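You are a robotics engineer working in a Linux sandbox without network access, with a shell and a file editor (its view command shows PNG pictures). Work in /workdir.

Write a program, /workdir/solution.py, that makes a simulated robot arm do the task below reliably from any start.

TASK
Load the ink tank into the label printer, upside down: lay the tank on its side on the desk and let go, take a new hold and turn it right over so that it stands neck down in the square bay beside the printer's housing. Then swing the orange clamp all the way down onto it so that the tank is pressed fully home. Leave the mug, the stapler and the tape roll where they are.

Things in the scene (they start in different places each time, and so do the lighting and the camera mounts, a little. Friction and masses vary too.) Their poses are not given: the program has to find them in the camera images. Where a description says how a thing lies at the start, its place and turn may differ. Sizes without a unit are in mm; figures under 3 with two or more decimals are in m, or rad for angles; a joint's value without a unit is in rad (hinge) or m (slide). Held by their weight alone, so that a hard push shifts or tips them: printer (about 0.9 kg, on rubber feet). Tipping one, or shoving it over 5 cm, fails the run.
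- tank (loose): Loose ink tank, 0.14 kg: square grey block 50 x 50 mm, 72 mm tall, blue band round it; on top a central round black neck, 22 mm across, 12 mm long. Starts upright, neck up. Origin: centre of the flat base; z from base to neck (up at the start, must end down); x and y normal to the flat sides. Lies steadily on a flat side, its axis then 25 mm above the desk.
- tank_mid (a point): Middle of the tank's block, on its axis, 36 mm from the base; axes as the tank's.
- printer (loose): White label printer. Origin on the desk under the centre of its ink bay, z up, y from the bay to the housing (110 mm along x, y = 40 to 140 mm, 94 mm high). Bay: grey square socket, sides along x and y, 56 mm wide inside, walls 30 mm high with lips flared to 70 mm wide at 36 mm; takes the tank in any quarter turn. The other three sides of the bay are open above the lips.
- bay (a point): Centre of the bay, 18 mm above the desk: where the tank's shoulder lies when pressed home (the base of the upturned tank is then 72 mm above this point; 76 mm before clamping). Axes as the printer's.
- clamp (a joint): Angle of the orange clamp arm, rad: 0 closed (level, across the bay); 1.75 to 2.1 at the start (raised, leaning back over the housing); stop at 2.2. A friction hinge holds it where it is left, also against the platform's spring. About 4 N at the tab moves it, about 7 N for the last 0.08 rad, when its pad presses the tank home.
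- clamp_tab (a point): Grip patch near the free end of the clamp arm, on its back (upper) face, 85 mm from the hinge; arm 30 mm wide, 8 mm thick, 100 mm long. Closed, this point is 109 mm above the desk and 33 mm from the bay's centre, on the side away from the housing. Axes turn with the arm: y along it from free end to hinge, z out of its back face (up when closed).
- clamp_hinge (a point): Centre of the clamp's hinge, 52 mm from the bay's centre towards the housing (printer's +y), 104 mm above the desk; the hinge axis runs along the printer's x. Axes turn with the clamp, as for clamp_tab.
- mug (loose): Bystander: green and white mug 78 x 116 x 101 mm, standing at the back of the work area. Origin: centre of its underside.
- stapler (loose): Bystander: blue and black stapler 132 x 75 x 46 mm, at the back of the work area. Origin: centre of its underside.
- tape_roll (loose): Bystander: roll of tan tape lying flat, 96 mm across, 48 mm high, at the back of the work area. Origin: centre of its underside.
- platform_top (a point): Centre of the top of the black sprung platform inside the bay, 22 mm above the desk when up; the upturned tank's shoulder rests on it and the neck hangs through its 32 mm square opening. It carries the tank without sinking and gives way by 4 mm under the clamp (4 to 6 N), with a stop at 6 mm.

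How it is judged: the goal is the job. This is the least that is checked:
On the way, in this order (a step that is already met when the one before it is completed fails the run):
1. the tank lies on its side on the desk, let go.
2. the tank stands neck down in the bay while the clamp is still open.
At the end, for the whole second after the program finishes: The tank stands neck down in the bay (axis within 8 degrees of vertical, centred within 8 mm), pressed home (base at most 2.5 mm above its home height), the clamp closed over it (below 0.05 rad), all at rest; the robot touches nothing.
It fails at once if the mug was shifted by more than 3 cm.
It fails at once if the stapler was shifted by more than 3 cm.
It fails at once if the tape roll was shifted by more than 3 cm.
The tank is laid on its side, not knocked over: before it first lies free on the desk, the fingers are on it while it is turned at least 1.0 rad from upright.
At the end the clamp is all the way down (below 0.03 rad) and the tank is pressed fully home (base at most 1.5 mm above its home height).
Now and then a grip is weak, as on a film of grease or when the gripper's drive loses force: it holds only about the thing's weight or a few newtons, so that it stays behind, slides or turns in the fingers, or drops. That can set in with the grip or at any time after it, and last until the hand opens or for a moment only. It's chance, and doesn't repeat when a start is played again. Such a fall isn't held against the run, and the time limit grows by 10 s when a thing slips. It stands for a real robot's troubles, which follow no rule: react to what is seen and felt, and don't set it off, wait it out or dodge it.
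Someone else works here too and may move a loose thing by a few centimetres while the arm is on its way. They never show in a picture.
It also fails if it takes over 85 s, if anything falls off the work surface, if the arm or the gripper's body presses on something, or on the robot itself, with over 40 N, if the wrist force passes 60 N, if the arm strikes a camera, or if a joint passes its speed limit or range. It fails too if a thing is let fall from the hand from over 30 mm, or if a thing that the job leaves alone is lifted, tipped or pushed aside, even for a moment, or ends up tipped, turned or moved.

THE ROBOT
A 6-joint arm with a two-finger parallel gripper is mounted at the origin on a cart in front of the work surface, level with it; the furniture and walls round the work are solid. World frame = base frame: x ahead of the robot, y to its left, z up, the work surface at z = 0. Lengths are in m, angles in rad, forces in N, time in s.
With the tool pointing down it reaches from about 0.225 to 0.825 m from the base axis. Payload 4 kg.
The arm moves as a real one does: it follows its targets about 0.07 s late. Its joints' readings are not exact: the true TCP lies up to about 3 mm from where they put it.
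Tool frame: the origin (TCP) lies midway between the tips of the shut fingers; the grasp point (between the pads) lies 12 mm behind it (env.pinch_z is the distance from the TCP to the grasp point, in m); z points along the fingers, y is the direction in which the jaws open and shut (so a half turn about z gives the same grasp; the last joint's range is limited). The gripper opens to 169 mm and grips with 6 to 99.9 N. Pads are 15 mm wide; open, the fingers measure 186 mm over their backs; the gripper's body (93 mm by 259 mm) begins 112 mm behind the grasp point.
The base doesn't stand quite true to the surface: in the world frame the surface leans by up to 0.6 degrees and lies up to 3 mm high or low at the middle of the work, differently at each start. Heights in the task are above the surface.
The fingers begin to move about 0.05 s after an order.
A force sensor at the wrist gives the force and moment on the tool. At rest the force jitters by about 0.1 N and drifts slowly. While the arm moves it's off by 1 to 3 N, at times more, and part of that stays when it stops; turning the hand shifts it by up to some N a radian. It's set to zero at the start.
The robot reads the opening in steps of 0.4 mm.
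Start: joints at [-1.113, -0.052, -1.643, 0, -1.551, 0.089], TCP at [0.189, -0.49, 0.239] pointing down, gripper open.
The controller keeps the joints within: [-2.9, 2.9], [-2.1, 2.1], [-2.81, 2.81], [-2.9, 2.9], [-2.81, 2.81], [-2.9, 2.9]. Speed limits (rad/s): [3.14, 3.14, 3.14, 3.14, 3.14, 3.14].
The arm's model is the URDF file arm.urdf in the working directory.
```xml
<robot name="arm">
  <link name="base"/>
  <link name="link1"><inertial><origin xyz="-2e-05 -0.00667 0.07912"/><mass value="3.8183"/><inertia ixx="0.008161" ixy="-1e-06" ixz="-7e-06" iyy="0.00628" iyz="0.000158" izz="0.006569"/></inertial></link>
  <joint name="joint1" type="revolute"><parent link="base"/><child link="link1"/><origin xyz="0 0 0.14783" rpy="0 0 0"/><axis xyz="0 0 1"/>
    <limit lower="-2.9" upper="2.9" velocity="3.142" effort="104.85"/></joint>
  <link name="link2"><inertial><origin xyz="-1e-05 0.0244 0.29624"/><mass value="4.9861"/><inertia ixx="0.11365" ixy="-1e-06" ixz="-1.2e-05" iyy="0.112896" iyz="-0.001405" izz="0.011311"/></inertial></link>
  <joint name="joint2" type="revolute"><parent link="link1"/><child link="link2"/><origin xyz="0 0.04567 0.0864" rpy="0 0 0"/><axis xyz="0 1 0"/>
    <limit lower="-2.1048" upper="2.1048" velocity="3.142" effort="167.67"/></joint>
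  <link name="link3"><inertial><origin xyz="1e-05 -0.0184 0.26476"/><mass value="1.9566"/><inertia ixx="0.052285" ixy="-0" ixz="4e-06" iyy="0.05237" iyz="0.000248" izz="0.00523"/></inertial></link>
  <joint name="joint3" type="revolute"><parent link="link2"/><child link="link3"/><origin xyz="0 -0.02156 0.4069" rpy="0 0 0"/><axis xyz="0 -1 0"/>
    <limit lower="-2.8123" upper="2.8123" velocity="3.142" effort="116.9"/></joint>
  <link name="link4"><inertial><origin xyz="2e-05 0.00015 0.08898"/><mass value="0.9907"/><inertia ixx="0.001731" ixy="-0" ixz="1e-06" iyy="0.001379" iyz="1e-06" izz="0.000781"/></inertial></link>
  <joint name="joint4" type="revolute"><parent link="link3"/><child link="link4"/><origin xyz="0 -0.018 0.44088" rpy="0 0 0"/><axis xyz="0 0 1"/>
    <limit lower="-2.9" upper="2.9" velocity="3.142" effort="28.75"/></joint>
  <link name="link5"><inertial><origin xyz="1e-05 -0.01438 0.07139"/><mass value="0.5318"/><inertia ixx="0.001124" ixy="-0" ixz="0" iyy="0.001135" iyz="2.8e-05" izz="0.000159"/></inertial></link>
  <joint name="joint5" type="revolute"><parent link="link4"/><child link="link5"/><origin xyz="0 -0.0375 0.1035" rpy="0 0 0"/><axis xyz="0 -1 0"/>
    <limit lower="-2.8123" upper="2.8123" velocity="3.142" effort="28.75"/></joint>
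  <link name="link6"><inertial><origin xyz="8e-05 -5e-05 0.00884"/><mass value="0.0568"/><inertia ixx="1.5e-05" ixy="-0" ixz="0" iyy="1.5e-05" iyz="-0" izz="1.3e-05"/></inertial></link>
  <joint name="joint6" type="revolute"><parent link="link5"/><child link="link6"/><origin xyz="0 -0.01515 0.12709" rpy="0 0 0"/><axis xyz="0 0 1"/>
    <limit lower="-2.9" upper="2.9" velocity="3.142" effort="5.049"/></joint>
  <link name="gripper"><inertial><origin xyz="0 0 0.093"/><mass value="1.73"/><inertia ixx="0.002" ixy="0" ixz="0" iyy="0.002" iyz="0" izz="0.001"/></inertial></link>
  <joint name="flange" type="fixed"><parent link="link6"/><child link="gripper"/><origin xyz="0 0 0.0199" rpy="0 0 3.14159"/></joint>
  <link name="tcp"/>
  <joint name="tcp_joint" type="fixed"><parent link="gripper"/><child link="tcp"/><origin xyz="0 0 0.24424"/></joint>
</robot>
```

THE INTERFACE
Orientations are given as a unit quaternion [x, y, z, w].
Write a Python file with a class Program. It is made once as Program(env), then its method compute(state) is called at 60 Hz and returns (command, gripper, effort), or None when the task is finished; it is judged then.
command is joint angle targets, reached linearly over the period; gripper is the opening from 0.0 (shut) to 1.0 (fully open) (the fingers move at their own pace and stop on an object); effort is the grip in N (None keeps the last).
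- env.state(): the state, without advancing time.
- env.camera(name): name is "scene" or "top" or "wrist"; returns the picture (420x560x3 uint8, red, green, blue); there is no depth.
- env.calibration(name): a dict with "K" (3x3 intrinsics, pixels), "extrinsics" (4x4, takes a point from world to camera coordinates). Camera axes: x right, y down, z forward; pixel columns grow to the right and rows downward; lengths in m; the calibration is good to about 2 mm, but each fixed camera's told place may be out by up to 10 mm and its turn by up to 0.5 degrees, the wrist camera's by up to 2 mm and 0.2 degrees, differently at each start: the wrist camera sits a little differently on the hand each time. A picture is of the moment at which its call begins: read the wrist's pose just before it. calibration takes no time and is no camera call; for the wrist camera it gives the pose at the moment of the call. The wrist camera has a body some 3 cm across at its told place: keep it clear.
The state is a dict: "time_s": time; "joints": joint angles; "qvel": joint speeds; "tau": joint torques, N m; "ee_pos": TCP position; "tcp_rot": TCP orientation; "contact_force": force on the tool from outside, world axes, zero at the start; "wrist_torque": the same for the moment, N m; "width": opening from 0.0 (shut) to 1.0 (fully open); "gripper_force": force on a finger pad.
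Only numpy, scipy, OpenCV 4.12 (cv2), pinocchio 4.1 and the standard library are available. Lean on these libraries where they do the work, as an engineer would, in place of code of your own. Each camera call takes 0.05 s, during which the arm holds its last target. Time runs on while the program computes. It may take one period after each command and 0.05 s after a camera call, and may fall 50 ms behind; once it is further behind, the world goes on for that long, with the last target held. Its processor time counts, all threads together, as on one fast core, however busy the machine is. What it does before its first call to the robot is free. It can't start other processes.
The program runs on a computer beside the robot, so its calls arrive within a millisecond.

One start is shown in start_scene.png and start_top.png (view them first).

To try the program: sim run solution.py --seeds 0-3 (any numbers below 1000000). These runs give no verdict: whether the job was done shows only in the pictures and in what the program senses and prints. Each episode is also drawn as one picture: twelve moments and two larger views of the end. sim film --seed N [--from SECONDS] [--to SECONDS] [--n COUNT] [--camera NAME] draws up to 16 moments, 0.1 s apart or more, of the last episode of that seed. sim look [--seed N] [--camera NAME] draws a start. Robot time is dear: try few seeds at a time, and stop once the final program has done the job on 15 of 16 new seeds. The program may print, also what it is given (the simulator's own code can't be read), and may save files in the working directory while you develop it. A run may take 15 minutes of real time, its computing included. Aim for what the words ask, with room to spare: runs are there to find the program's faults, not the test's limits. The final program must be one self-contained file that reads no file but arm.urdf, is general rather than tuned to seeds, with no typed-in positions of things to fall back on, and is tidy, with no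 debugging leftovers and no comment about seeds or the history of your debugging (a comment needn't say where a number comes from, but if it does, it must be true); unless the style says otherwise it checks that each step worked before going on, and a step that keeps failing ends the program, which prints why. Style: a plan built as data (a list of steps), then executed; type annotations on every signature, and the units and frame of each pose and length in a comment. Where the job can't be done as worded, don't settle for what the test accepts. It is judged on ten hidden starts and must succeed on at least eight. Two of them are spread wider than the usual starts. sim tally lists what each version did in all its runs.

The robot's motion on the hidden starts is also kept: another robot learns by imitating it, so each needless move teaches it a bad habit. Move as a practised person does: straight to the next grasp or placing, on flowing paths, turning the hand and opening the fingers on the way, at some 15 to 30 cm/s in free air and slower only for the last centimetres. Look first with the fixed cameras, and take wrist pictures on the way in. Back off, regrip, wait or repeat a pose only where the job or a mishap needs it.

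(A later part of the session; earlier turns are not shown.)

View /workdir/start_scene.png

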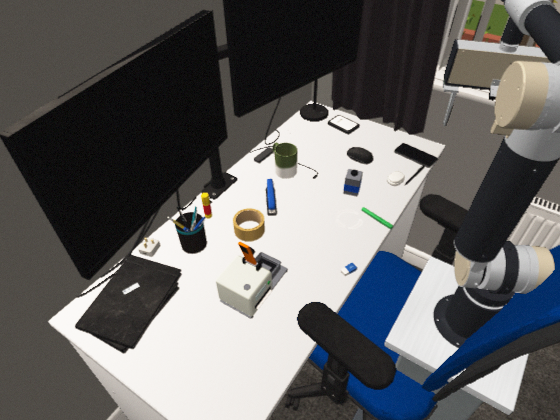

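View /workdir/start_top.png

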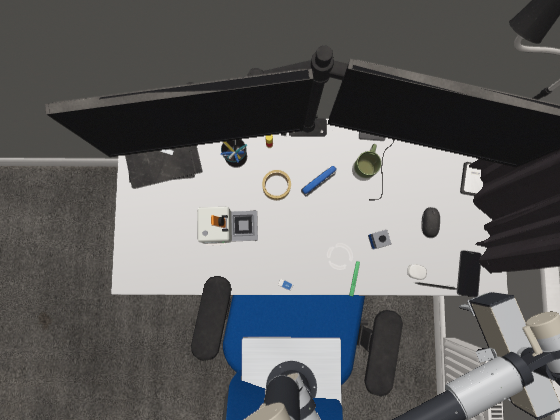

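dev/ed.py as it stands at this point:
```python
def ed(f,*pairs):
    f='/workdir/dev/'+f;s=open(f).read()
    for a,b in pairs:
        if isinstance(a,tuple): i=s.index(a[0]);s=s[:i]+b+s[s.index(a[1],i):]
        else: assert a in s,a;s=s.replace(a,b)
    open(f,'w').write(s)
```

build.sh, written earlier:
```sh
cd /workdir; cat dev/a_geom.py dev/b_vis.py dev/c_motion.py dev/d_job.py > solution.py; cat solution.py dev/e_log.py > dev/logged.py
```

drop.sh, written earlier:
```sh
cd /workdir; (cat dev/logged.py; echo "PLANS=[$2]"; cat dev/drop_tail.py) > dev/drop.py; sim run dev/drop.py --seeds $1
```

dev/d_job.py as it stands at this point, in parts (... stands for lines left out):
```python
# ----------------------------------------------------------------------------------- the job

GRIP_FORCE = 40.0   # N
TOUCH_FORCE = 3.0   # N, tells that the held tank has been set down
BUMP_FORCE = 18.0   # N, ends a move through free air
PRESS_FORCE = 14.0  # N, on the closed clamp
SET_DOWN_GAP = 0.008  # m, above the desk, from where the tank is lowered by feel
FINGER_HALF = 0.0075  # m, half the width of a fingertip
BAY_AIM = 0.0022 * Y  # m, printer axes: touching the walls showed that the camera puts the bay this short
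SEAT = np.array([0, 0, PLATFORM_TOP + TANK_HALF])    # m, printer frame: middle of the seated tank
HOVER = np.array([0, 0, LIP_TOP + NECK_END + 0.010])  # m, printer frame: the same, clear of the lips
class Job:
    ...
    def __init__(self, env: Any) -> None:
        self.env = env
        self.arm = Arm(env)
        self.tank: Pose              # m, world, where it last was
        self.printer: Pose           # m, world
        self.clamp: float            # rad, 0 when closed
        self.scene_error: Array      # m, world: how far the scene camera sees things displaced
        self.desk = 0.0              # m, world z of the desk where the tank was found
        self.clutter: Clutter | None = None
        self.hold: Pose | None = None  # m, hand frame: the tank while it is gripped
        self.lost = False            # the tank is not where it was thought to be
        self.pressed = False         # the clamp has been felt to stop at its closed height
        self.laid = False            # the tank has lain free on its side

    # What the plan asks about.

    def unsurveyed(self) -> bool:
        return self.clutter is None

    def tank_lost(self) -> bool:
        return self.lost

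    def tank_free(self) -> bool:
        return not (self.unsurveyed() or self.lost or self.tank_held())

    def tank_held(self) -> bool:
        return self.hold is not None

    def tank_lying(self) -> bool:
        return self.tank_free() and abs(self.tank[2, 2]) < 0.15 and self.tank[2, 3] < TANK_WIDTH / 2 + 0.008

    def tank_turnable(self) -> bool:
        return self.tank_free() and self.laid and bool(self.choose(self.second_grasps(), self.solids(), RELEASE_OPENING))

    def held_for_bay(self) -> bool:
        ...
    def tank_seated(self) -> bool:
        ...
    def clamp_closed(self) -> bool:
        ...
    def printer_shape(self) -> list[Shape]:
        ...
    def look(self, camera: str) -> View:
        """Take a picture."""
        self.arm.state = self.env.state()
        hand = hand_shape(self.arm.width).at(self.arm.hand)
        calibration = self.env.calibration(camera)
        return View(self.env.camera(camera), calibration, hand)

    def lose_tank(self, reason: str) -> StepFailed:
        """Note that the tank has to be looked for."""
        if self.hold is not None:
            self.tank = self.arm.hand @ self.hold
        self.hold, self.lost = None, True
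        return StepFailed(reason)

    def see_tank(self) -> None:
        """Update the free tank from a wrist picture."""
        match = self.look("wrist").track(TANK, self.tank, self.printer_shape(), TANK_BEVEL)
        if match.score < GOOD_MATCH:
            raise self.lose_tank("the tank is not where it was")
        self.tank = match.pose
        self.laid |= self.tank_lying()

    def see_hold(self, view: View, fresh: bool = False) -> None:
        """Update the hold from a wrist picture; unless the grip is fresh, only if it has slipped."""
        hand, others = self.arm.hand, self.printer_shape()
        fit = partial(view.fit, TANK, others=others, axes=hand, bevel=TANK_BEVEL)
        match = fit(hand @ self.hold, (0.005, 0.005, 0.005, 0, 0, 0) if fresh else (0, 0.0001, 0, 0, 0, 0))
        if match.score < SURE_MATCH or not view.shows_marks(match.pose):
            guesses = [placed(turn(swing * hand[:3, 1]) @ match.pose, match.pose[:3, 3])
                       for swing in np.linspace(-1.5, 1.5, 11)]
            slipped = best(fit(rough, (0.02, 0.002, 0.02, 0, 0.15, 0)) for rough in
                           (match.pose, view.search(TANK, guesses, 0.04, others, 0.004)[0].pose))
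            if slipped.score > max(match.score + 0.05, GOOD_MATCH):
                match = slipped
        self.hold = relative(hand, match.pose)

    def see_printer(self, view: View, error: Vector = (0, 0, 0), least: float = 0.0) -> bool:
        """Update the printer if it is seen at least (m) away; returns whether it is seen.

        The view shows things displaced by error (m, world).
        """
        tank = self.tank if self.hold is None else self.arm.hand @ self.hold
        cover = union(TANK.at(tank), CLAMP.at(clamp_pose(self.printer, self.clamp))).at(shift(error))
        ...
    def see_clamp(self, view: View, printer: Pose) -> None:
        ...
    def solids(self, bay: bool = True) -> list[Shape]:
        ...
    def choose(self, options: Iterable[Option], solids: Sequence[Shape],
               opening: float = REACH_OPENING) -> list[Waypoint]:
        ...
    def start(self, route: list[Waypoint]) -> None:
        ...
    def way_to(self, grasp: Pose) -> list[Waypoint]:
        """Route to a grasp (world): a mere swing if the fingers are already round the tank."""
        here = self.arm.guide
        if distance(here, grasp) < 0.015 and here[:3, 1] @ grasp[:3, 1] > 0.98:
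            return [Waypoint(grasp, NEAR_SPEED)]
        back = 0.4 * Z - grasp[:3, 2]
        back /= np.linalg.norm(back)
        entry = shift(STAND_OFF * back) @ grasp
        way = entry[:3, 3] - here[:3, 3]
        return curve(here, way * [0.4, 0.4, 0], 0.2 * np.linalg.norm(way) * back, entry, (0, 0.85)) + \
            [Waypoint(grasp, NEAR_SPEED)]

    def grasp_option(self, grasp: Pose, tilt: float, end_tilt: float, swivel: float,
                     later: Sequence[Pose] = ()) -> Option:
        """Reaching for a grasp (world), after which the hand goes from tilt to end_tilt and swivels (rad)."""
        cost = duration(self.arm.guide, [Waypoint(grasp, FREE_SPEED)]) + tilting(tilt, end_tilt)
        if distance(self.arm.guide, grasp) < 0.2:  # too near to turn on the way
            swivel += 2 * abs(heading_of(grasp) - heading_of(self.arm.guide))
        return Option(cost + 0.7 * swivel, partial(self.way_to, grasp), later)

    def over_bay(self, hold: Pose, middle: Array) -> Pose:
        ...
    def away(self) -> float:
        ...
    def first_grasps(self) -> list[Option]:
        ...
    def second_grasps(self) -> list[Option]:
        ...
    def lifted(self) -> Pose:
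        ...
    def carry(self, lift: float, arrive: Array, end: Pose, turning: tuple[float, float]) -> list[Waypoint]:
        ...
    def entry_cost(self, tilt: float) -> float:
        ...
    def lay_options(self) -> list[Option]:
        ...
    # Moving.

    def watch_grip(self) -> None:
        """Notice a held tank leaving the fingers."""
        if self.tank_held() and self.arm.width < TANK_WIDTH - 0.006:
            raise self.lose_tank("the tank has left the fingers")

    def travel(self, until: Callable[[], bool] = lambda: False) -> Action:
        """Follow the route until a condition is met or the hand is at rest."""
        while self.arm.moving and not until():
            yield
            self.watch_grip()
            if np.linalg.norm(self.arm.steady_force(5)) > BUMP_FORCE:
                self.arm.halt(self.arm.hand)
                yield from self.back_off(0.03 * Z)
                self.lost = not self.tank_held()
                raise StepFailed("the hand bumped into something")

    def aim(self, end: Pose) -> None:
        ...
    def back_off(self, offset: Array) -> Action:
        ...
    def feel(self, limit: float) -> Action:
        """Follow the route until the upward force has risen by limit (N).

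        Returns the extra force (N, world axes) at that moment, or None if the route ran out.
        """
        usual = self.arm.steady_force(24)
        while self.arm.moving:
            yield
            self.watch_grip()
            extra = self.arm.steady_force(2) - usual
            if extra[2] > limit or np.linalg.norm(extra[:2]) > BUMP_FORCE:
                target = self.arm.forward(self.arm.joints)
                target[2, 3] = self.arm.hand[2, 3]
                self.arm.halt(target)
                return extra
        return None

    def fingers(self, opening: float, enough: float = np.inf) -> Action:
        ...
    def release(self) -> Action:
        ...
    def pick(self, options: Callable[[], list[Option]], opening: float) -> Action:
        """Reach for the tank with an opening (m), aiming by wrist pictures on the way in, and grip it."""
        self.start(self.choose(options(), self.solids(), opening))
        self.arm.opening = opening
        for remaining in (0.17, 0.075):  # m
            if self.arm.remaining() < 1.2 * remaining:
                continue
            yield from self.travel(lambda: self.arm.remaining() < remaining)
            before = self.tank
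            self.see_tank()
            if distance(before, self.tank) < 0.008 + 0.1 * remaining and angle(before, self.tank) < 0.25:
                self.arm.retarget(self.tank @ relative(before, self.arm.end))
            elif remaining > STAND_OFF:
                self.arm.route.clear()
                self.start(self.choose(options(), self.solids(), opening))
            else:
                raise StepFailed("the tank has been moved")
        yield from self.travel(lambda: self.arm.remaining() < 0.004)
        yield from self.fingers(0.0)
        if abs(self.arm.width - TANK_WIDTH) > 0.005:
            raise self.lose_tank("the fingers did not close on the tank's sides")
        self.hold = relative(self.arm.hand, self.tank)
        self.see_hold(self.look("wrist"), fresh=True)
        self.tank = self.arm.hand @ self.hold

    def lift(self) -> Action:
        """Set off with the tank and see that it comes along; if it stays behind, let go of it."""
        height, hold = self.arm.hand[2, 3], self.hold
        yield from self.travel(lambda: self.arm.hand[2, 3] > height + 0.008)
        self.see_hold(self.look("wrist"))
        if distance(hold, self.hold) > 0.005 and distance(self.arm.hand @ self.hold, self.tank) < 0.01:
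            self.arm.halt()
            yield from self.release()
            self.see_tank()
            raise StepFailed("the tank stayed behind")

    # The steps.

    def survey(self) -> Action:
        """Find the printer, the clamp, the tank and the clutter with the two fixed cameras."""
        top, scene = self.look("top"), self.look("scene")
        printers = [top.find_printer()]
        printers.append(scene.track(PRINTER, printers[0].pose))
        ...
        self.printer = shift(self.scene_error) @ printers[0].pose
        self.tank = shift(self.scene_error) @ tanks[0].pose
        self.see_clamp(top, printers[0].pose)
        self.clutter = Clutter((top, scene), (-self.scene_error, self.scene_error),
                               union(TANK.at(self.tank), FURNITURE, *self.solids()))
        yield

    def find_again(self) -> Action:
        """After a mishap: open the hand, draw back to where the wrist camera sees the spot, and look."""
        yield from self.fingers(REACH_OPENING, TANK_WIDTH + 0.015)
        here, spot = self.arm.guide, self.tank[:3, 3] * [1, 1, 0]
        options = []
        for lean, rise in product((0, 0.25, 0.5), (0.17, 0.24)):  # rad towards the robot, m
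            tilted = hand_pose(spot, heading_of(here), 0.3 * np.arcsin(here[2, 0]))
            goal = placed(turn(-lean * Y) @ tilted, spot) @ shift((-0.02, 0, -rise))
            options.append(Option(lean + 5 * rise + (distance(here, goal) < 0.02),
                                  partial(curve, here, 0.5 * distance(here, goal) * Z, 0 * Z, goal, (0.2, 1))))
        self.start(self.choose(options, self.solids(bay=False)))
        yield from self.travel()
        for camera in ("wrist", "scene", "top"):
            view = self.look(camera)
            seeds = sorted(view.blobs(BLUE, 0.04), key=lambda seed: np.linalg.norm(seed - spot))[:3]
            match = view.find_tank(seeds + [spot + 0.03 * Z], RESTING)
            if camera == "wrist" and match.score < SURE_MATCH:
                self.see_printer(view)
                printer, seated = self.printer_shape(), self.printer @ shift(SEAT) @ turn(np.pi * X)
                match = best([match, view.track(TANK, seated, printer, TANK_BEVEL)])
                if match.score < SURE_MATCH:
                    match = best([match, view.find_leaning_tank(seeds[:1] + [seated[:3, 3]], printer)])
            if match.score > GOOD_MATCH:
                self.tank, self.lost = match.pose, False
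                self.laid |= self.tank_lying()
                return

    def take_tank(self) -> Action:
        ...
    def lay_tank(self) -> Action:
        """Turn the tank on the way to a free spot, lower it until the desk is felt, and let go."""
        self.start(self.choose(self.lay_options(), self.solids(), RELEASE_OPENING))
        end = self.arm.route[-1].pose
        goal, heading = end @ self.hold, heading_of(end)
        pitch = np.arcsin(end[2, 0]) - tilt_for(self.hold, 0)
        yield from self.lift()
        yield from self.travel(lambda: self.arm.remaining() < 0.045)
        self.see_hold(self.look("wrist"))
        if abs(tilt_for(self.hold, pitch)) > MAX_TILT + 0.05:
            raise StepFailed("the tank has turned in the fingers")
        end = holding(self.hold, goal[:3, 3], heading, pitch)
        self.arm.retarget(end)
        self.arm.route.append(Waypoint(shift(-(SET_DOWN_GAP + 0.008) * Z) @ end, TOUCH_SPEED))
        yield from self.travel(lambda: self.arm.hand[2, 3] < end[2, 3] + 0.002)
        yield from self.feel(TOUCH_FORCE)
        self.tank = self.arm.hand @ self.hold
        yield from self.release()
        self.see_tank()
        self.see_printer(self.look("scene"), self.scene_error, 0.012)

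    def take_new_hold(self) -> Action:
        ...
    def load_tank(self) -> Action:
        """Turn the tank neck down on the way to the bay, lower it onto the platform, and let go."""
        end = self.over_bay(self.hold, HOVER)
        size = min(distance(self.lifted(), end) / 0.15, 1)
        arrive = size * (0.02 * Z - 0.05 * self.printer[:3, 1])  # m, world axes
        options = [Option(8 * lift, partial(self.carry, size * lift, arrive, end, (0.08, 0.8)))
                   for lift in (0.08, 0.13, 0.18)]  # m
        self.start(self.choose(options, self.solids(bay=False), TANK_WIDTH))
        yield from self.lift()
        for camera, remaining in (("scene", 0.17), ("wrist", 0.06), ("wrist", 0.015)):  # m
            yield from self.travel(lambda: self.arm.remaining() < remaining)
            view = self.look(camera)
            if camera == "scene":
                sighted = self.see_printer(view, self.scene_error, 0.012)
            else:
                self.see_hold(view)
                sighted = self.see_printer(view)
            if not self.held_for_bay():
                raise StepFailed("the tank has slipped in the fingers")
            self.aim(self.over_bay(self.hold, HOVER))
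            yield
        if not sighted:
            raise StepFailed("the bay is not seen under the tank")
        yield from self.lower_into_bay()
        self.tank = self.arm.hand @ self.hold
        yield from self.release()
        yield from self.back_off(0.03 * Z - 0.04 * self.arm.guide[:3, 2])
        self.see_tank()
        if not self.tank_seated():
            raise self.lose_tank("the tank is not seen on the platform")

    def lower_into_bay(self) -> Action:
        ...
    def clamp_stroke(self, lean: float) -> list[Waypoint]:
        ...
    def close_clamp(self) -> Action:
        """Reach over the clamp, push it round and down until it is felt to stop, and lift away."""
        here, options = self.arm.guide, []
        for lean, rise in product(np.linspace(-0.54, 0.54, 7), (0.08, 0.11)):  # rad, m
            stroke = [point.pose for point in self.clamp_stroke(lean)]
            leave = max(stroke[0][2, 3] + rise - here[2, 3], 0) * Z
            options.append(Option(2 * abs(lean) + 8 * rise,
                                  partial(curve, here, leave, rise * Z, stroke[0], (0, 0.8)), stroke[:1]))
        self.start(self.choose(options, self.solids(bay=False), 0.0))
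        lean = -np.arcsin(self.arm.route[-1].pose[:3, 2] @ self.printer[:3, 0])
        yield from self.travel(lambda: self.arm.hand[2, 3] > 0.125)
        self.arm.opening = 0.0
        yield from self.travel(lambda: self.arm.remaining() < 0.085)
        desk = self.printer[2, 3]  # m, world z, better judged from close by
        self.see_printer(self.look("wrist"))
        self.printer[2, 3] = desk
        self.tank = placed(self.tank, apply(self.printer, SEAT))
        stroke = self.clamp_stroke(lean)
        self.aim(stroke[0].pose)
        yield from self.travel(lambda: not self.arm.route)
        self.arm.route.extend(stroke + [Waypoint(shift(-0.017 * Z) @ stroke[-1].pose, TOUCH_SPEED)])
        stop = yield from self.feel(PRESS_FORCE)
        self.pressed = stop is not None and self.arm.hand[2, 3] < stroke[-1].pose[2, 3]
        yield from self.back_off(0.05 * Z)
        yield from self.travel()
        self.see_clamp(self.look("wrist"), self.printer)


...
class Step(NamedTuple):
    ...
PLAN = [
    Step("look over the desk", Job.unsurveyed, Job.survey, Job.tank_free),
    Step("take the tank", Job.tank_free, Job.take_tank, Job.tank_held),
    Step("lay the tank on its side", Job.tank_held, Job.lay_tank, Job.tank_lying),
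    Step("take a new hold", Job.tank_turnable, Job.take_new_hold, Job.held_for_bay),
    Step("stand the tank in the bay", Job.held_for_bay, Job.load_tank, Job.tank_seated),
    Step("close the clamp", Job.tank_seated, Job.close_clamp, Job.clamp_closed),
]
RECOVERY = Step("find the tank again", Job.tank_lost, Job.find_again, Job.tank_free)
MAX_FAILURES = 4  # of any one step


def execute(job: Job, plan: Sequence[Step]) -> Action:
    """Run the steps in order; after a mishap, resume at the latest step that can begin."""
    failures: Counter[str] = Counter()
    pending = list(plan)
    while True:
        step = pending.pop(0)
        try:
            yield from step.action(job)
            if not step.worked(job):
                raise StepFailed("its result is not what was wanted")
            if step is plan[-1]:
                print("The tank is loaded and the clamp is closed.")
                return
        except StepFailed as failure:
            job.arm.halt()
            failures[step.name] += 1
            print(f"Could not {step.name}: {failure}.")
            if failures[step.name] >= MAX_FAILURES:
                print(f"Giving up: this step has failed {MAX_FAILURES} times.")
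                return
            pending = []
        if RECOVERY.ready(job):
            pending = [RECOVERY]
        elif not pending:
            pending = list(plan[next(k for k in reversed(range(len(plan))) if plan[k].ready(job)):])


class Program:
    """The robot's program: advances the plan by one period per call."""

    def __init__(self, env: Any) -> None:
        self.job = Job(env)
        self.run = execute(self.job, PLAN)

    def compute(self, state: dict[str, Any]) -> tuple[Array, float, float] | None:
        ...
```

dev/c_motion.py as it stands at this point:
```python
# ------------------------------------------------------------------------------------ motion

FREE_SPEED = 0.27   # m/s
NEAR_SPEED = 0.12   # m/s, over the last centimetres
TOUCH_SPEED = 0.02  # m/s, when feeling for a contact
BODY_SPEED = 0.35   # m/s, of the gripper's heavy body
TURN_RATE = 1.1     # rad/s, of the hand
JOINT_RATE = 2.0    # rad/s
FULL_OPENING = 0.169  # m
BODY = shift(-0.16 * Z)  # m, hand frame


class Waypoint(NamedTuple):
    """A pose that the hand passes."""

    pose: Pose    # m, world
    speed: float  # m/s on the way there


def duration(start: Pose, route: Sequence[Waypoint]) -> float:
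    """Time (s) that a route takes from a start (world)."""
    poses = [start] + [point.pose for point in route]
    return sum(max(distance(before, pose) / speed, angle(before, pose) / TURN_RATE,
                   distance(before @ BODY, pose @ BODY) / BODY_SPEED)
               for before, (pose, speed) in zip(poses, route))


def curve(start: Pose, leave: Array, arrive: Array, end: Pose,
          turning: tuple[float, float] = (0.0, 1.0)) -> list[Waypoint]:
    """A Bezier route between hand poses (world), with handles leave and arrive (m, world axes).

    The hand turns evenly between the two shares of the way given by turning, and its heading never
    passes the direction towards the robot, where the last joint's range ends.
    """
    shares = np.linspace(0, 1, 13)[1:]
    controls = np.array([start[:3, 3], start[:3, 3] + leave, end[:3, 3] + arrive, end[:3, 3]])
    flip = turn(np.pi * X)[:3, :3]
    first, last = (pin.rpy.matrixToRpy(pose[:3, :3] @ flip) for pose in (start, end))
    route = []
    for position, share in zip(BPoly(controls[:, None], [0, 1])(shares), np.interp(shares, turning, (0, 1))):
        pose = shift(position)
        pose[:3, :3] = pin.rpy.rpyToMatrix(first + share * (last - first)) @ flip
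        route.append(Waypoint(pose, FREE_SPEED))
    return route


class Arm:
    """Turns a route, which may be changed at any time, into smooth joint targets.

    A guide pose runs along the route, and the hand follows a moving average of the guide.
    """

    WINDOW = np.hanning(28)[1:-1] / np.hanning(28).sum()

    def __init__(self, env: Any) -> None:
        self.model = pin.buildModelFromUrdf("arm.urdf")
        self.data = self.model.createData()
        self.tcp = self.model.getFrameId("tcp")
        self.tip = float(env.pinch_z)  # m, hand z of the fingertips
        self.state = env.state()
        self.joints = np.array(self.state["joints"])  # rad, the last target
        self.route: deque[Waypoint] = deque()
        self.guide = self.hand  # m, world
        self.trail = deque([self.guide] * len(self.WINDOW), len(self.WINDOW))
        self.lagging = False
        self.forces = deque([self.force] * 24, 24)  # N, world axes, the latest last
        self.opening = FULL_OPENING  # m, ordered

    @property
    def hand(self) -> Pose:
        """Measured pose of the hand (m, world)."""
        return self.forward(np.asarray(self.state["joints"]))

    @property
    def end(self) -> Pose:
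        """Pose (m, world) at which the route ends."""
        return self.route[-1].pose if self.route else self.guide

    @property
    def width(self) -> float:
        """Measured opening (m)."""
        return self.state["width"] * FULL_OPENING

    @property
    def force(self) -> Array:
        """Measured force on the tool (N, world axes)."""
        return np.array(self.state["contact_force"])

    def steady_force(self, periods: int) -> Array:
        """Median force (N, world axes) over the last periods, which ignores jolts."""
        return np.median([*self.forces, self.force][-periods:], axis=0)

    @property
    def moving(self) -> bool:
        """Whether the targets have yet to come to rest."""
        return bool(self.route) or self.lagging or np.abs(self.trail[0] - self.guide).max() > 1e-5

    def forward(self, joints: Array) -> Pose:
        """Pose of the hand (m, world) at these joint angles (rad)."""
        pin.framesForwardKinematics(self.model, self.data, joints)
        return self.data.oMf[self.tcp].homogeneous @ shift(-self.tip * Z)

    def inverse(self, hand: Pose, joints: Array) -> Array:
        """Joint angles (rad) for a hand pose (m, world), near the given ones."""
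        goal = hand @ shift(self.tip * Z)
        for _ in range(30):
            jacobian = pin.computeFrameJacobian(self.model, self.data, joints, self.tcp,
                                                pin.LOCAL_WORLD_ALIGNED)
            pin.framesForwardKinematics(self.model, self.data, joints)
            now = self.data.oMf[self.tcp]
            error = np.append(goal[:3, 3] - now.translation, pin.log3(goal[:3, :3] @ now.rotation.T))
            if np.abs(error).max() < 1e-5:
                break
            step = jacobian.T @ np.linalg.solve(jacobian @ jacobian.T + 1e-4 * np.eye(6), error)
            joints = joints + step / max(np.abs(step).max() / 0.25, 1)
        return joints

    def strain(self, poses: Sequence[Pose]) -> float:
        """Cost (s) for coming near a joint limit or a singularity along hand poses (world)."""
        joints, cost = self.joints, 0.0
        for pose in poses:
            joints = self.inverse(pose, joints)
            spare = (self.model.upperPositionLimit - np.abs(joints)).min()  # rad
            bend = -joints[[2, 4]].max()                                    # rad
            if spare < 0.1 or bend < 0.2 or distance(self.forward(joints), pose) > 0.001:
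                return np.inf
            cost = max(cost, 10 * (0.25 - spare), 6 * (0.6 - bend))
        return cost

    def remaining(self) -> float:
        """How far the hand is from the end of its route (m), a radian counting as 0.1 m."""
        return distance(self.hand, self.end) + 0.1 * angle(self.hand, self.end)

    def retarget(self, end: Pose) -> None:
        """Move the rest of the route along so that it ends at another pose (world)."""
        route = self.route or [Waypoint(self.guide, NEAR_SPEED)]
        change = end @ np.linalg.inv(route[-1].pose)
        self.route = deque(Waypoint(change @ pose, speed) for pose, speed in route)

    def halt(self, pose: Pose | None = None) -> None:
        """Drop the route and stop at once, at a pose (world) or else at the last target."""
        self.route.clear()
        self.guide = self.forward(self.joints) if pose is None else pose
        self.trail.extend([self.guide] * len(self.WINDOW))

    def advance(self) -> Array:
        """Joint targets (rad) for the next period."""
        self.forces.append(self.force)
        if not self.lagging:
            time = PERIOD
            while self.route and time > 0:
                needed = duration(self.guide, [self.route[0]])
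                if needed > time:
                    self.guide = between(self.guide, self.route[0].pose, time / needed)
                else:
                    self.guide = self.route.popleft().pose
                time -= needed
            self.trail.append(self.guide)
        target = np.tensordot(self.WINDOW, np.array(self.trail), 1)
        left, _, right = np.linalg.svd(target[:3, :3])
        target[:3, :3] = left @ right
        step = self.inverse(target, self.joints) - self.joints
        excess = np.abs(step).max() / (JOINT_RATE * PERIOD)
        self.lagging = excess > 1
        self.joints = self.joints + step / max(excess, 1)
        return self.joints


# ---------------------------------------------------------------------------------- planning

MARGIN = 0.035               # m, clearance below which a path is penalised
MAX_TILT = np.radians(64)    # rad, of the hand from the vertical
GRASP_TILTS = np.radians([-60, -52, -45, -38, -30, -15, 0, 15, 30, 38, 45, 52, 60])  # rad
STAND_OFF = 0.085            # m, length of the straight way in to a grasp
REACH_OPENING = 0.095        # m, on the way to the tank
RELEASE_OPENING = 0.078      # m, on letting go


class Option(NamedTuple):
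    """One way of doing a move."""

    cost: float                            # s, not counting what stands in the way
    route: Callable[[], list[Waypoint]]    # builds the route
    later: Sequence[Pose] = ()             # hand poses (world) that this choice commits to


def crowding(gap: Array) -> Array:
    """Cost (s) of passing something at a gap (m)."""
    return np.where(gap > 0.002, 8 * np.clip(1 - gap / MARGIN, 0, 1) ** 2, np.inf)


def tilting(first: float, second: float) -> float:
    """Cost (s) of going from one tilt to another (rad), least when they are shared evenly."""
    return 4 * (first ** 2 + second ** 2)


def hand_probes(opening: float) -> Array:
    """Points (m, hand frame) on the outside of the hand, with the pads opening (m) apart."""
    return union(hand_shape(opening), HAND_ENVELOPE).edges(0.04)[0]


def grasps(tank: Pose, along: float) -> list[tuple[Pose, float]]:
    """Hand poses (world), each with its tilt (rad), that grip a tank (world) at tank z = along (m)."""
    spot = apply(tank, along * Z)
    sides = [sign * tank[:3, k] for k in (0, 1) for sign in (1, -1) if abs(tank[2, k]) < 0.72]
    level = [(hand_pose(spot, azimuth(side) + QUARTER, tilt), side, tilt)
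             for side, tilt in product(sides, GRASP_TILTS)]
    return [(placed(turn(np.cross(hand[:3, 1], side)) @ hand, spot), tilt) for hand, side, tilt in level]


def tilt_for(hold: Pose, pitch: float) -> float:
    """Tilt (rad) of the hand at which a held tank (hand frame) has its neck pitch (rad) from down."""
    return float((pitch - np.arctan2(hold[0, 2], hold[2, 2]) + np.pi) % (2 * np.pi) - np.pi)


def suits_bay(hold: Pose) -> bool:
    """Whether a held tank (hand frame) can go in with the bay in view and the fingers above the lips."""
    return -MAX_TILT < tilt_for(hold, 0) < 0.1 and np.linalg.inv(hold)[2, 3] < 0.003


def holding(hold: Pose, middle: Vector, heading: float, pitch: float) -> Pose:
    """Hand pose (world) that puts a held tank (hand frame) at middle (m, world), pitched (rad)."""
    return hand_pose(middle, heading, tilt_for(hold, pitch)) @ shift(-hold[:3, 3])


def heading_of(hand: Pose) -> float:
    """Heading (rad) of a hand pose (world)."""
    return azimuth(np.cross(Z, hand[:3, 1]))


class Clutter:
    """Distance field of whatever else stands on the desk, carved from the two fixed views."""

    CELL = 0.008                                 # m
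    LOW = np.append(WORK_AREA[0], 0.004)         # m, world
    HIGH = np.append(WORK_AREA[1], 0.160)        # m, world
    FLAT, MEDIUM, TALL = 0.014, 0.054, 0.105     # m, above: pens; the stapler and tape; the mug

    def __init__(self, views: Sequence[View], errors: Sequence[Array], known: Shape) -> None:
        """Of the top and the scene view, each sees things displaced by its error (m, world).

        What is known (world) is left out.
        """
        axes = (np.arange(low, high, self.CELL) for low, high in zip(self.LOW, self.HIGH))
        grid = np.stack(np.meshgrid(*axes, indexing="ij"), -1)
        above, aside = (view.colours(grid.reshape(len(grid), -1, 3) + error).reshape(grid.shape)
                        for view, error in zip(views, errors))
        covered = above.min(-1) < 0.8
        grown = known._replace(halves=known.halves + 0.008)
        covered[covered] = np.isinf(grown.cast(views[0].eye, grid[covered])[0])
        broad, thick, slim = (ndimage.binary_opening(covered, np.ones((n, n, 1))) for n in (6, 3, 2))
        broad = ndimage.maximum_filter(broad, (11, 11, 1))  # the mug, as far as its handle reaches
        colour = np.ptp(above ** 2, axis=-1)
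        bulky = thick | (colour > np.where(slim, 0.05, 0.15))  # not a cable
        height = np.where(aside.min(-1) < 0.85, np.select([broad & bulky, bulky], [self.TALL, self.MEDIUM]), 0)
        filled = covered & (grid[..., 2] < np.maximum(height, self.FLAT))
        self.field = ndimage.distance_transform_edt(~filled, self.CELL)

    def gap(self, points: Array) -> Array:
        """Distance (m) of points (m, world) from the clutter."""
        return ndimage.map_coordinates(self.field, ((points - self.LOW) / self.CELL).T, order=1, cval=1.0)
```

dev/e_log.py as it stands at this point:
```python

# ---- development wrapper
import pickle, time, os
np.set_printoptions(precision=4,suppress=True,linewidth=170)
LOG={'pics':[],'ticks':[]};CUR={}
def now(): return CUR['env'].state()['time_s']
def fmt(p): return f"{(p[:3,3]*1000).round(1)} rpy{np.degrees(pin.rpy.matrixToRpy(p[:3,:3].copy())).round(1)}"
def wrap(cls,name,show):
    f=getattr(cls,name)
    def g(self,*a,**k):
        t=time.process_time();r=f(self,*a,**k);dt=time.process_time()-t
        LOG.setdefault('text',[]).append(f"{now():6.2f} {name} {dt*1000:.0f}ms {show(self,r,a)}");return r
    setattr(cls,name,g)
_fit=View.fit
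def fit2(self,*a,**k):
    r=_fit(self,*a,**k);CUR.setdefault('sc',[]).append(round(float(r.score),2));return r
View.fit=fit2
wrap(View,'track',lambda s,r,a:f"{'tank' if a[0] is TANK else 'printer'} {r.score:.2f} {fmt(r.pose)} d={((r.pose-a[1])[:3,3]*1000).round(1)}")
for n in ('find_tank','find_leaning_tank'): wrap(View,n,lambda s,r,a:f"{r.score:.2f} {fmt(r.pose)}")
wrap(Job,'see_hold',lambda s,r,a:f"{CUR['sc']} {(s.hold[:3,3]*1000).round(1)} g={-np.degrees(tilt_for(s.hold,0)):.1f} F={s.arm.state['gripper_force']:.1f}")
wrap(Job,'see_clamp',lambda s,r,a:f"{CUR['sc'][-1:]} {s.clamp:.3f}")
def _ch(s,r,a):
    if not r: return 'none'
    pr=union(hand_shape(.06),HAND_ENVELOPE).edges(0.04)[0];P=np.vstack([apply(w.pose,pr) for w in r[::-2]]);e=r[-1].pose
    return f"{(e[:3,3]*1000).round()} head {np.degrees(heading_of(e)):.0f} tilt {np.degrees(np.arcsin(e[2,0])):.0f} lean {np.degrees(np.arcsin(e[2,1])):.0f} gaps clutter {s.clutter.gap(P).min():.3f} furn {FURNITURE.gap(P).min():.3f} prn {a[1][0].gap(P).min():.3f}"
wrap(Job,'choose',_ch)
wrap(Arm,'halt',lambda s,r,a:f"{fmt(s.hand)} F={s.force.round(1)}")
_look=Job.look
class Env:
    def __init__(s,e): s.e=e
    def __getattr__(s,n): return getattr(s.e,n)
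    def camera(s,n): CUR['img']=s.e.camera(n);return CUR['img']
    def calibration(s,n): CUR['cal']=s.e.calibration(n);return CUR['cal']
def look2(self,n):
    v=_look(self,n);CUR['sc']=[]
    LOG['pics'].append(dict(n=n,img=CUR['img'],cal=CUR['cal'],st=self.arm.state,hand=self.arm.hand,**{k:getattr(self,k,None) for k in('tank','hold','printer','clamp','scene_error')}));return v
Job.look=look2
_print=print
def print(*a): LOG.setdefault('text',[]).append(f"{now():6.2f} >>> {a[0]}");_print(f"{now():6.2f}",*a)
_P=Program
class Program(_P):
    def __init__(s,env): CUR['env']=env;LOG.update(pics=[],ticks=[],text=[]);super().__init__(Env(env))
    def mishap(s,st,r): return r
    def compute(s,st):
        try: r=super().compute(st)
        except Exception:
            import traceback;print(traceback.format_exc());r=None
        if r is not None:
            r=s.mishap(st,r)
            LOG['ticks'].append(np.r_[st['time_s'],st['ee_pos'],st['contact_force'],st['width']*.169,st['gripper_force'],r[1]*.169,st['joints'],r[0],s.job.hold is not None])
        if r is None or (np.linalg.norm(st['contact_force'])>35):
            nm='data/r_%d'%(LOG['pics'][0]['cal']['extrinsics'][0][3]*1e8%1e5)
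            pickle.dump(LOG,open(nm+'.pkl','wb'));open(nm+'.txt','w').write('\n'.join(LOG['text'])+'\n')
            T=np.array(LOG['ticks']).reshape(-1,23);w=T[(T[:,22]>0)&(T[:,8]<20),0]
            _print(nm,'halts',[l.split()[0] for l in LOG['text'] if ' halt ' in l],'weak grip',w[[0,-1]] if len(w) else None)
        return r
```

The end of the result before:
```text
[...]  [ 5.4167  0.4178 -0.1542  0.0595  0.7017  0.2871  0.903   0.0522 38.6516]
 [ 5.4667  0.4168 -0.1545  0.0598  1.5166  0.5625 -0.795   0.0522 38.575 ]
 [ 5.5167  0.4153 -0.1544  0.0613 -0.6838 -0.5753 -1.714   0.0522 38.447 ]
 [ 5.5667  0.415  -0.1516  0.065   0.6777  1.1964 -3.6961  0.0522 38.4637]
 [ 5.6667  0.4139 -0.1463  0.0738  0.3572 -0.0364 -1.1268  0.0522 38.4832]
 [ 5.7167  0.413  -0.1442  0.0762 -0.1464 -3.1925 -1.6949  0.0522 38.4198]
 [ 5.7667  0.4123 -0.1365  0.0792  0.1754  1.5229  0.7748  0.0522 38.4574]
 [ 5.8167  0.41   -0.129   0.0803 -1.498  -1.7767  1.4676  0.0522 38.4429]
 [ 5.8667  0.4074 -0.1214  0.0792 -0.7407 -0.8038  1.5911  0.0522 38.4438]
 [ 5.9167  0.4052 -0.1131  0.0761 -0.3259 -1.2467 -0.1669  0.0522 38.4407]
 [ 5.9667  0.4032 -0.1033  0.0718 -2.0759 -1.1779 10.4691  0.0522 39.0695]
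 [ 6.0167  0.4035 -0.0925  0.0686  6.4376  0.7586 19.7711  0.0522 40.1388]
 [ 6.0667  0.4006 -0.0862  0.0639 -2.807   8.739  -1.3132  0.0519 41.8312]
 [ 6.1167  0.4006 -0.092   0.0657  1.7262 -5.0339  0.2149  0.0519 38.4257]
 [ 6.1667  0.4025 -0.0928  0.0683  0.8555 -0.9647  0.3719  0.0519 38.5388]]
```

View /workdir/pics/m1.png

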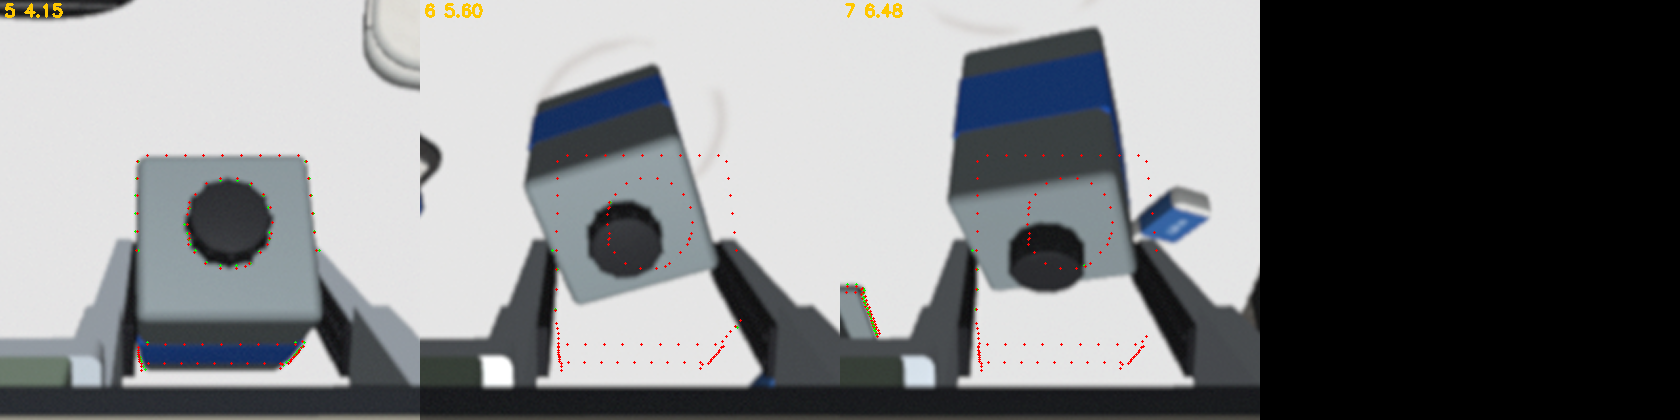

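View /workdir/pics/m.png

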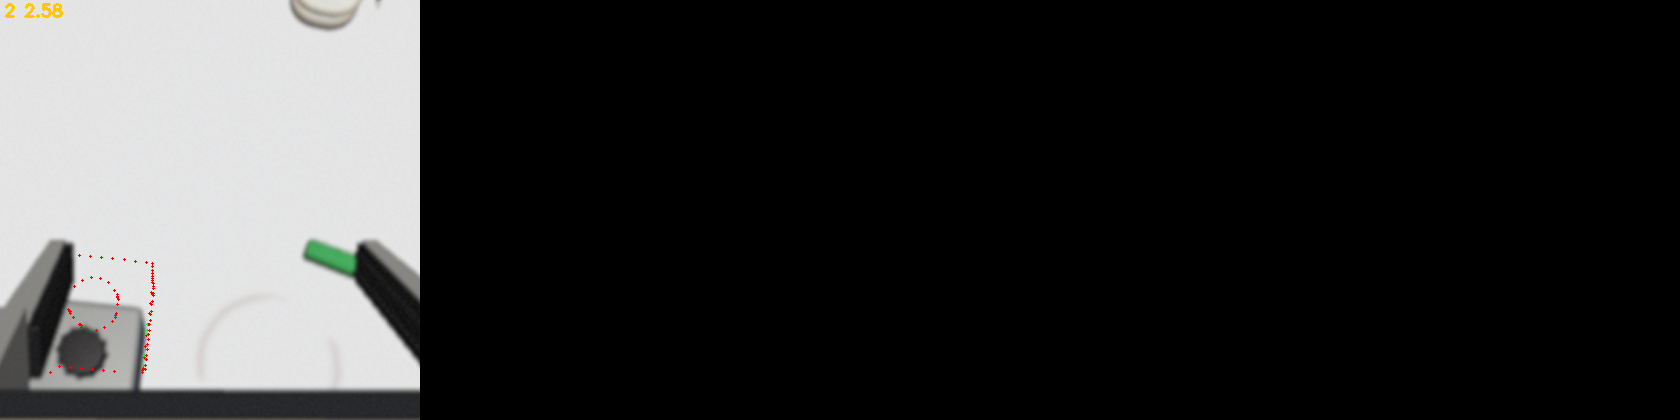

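```bash
cd /workdir/dev; python - <<'E'
from ed import ed
ed('d_job.py',("BUMP_FORCE = 18.0","BUMP_FORCE = 12.0"),
("        self.lost = False  ","        self.slipped = False         # the tank is between the fingers, but cannot be carried like that\n        self.weak = False            # the grip has felt weak since the hold was last seen\n        self.looked = 0.0            # s, time of the last picture\n        self.lost = False  "),
("    def tank_lost(","    def tank_slipped(self) -> bool:\n        return self.tank_held() and self.slipped\n\n    def tank_let_go(self) -> bool:\n        return not self.tank_held()\n\n    def tank_lost("),
("        hand = hand_shape(self.arm.width)","        self.looked = self.arm.state[\"time_s\"]\n        hand = hand_shape(self.arm.width)"),
("""                match = slipped
        self.hold = relative(hand, match.pose)
""","""                match = slipped
        before, recognised = self.hold, match.score > GOOD_MATCH or view.shows_marks(match.pose)
        if recognised:
            self.hold = relative(hand, match.pose)
        stayed = not fresh and distance(before, self.hold) > 0.005 and self.tank_unmoved()
        self.weak = False
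        self.slipped = not recognised or stayed or np.linalg.norm(self.hold[:3, 3]) > 0.025
        if self.slipped:
            raise StepFailed("the tank stayed behind" if stayed else "the tank has slipped in the fingers")
"""),
("    def tank_lying(","    def tank_unmoved(self) -> bool:\n        return distance(self.arm.hand @ self.hold, self.tank) < 0.008\n\n    def tank_lying("),
(("    def see_tank(","    def see_hold("),'''    def see_tank(self, needed: bool = True) -> None:
        """Update the free tank from a wrist picture; it is lost if it is needed there and not seen."""
        match = self.look("wrist").track(TANK, self.tank, self.printer_shape(), TANK_BEVEL)
        if match.score > GOOD_MATCH:
            self.tank = match.pose
            self.laid |= self.tank_lying()
        elif needed:
            raise self.lose_tank("the tank is not where it was")

'''),
("            before = self.tank\n            self.see_tank()","            before = self.tank\n            self.see_tank(needed=remaining < STAND_OFF)"),
(("    def travel(","    def aim("),'''    def travel(self, until: Callable[[], bool] | None = None) -> Action:
        """Follow the route until a condition is met or the hand is at rest, minding grip and bumps."""
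        while self.arm.moving and not (until and until()):
            yield
            self.watch_grip()
            if np.linalg.norm(self.arm.steady_force(5)) > BUMP_FORCE:
                yield from self.recoil()
            if self.tank_held() and not self.slipped:
                firm = self.arm.state["gripper_force"] > GRIP_FORCE / 2
                if self.weak and (firm or self.arm.state["time_s"] > self.looked + 0.3):
                    self.see_hold(self.look("wrist"))
                self.weak |= not firm

    def travel_to_within(self, remaining: float) -> Action:
        """Follow the route until less than remaining (m) is left of it."""
        yield from self.travel(lambda: self.arm.remaining() < remaining)

    def recoil(self) -> Action:
        """Draw back from a bump and fail the step."""
        push = self.arm.steady_force(5)
        self.arm.halt(self.arm.hand)
        yield from self.back_off(0.01 * push / np.linalg.norm(push) + 0.005 * Z)
        while self.arm.moving:
            yield
        if not self.tank_held():
            self.lost = True
        elif not self.slipped:
            self.see_hold(self.look("wrist"))
        raise StepFailed("the hand bumped into something")

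'''),
("            yield from self.travel(lambda: self.arm.remaining() < remaining)","            yield from self.travel_to_within(remaining)"),
("travel(lambda: self.arm.remaining() < 0.004)","travel_to_within(0.004)"),("travel(lambda: self.arm.remaining() < 0.045)","travel_to_within(0.045)"),("travel(lambda: self.arm.remaining() < 0.085)","travel_to_within(0.085)"),
(("    def lift(","    # The steps."),'''    def lift(self) -> Action:
        """Set off with the tank and see that it comes along."""
        height = self.arm.hand[2, 3]  # m, world z
        yield from self.travel(lambda: self.arm.hand[2, 3] > height + 0.008)
        self.see_hold(self.look("wrist"))

'''),
("    def find_again(",'''    def set_down(self) -> Action:
        """After a slip: lower the tank by feel onto the desk or into the bay, and let go."""
        if not self.tank_unmoved():
            below = (self.arm.hand @ self.hold)[None, :3, 3] * [1, 1, 0] + 0.01 * Z  # m, world
            over_bay = np.linalg.norm(below[0, :2] - self.printer[:2, 3]) < 0.012
            if not over_bay and min(self.clutter.gap(below), self.solids()[0].gap(below)) < NECK_END:
                here, back = self.arm.guide, (self.tank[:3, 3] - below[0]) * [1, 1, 0]
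                self.start(curve(here, 0.06 * Z, 0.04 * Z, shift(back + 0.02 * Z) @ here))
                yield from self.travel()
            self.start([Waypoint(shift((0.02 - self.arm.guide[2, 3]) * Z) @ self.arm.guide, 2 * TOUCH_SPEED)])
            yield from self.feel(TOUCH_FORCE)
            self.tank = self.arm.hand @ self.hold
            self.lost = True
        yield from self.release()
        if not self.lost:
            self.see_tank()

    def find_again('''),
(("        back = 0.4 * Z - grasp","    def grasp_option"),'''        route = []
        if here[2, 3] < grasp[2, 3] + 0.055:
            here = shift(STAND_OFF * way_out(here)) @ here
            route.append(Waypoint(here, NEAR_SPEED))
        entry = shift(STAND_OFF * way_out(grasp)) @ grasp
        way = entry[:3, 3] - here[:3, 3]  # m, world axes
        askew = abs(way @ grasp[:3, 1]) + 0.05 * abs(heading_of(grasp) - heading_of(here))  # m
        arch = max(0.2 * np.linalg.norm(way), min(askew, 0.05))                             # m
        leave = way * [0.4, 0.4, 0] + max(way[2] + arch / 2, 0) * Z
        return route + curve(here, leave, arch * way_out(grasp), entry, (0, 0.85)) + [Waypoint(grasp, NEAR_SPEED)]

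'''),
("""        self.see_printer(self.look("scene"), self.scene_error, 0.012)

""","""        scene = self.look("scene")
        match = scene.track(TANK, shift(self.scene_error) @ self.tank, bevel=TANK_BEVEL)
        if match.score > SURE_MATCH:
            self.scene_error = match.pose[:3, 3] - self.tank[:3, 3]
            self.printer[2, 3] = self.desk
        self.see_printer(scene, self.scene_error)

"""),
("(0.17, 0.075)","(0.16, 0.075)"),
("np.linalg.norm(extra[:2]) > BUMP_FORCE","np.linalg.norm(extra[:2]) > limit + BUMP_FORCE / 2"),
("RECOVERY = Step(\"find the tank again\", Job.tank_lost, Job.find_again, Job.tank_free)\nMAX_FAILURES = 4","RECOVERY = [\n    Step(\"set the slipped tank down\", Job.tank_slipped, Job.set_down, Job.tank_let_go),\n    Step(\"find the tank again\", Job.tank_lost, Job.find_again, Job.tank_free),\n]\nMAX_FAILURES = 5"),
(("def execute(","class Program:"),'''def execute(job: Job, plan: Sequence[Step], recovery: Sequence[Step]) -> Action:
    """Run the plan in order; after a mishap, recover and resume at the latest step that can begin."""
    failures: Counter[str] = Counter()
    pending = list(plan)
    while True:
        if not pending:
            resume = next(step for step in [*recovery, *reversed(plan)] if step.ready(job))
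            pending = [resume] if resume in recovery else list(plan[plan.index(resume):])
        step = pending.pop(0)
        try:
            yield from step.action(job)
            if not step.worked(job):
                raise StepFailed(f"the check {step.worked.__name__} was not met")
        except StepFailed as failure:
            job.arm.halt()
            pending = []
            failures[step.name] += 1
            print(f"Could not {step.name}: {failure}.")
            if failures[step.name] >= MAX_FAILURES:
                print(f"Giving up: this step has failed {MAX_FAILURES} times.")
                return
        else:
            if step is plan[-1]:
                print("The tank is loaded and the clamp is closed.")
                return


'''),("execute(self.job, PLAN)","execute(self.job, PLAN, RECOVERY)"))
ed('c_motion.py',("def tilt_for(",'''def way_out(hand: Pose) -> Array:
    """Unit direction (world) in which a hand (world) leaves a grasp: backwards, and a little steeper."""
    direction = 0.4 * Z - hand[:3, 2]
    return direction / np.linalg.norm(direction)


def tilt_for('''))
ed('e_log.py',(" or (np.linalg.norm(st['contact_force'])>35)",""))
ed('drop_tail.py',("t+.35","t+.25"))
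E
cd ..; sh dev/build.sh; python - <<'E'
exec(open('dev/u.py').read())
from scipy.ndimage import median_filter as mf
for k in (49531,43350,6606,94446,70849,10908):
    T=np.array(load(k)['ticks']);T=T[T[:,0]<T[-1,0]-3];print(np.linalg.norm(mf(T[:,4:7],(5,1)),axis=1).max().round(1),end=' ')
E
sh dev/drop.sh 7 "[(0,'t',.75),(1,'t',1.1),(1,'r',.05)]"; sh dev/drop.sh 9 "[(0,'t',1.2),(1,'r',.075),(1,'t',.7)]"; sh dev/drop.sh 10 "[(1,'r',.1),(1,'r',.062),(1,'r',.04)]"
```

```text
5.3 5.6 6.3 6.0 7.5 5.3 seed 7: ran (38.63 s, 1.38 s of it while the program computed)
  peaks (forces smoothed over 0.04 s; joint_speed as a share of its limit): {'wrist_N': 16.65, 'joint_speed': 0.52}
  printed:
      4.50 DROP at [ 456.2 -260.    61.4] rpy[22.   0.4 -5.9]
      4.92 Could not lay the tank on its side: the tank has slipped in the fingers.
     14.64 DROP at [459.9 -22.7  87.7] rpy[131.8   0.4 -18.3]
     15.04 Could not stand the tank in the bay: the tank has left the fingers.
     20.33 DROP at [569.9  89.7  92.4] rpy[171.9   0.   -8.9]
     20.60 Could not stand the tank in the bay: the tank has slipped in the fingers.
     26.77 Could not stand the tank in the bay: the tank stayed behind.
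     37.33 The tank is loaded and the clamp is closed.
    data/r_53282 halts ['4.92', '5.17', '10.94', '15.04', '20.60', '23.50', '26.77', '32.47', '36.58'] weak grip [ 4.5667 26.7   ]
seed 7 drawn, picture: /workdir/pics/film_21_7.png
1 run
seed 9: ran (18.68 s, 3.07 s of it while the program computed)
  peaks (forces smoothed over 0.04 s; joint_speed as a share of its limit): {'wrist_N': 6.51, 'joint_speed': 0.4}; upsets: ['tank was moved 22 mm at 2.1 s']
  printed:
      5.12 DROP at [ 459.4 -208.2  119.4] rpy[38.  -0.2 33.1]
      5.53 Could not lay the tank on its side: the tank has left the fingers.
     11.44 DROP at [501.9   8.   99. ] rpy[173.6  -0.3  10.7]
     11.76 Could not stand the tank in the bay: the tank has slipped in the fingers.
     17.38 Could not stand the tank in the bay: no safe way was found.
     17.38 Could not stand the tank in the bay: no safe way was found.
     17.38 Could not stand the tank in the bay: no safe way was found.
     17.38 Could not stand the tank in the bay: no safe way was found.
     17.38 Giving up: this step has failed 5 times.
    data/r_24051 halts ['5.53', '11.76', '12.09', '17.38', '17.38', '17.38', '17.38'] weak grip [ 5.1917 11.775 ]
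seed 9 drawn, picture: /workdir/pics/film_22_9.png
1 run
seed 10: ran (48.4 s, 1.28 s of it while the program computed)
  peaks (forces smoothed over 0.04 s; joint_speed as a share of its limit): {'wrist_N': 18.7, 'joint_speed': 0.63}
  printed:
     10.38 DROP at [495.7 100.8 102.4] rpy[-179.6  -10.  -100.3]
     10.57 Could not stand the tank in the bay: the tank has slipped in the fingers.
     10.78 Could not set the slipped tank down: the tank has left the fingers.
     25.26 DROP at [492.3 126.  100.3] rpy[173.9  -0.1 -10.5]
     25.64 Could not stand the tank in the bay: the tank has slipped in the fingers.
     27.72 Could not lay the tank on its side: the check tank_lying was not met.
     32.17 DROP at [503.  143.8  97.9] rpy[177.9   0.2 -10.5]
     32.37 Could not stand the tank in the bay: the tank has slipped in the fingers.
     47.10 The tank is loaded and the clamp is closed.
    data/r_52017 halts ['6.26', '10.57', '10.78', '17.88', '25.64', '27.47', '27.72', '32.37', '34.92', '42.08', '46.35'] weak grip [10.4417 32.5167]
seed 10 drawn, picture: /workdir/pics/film_23_10.png
1 run
```

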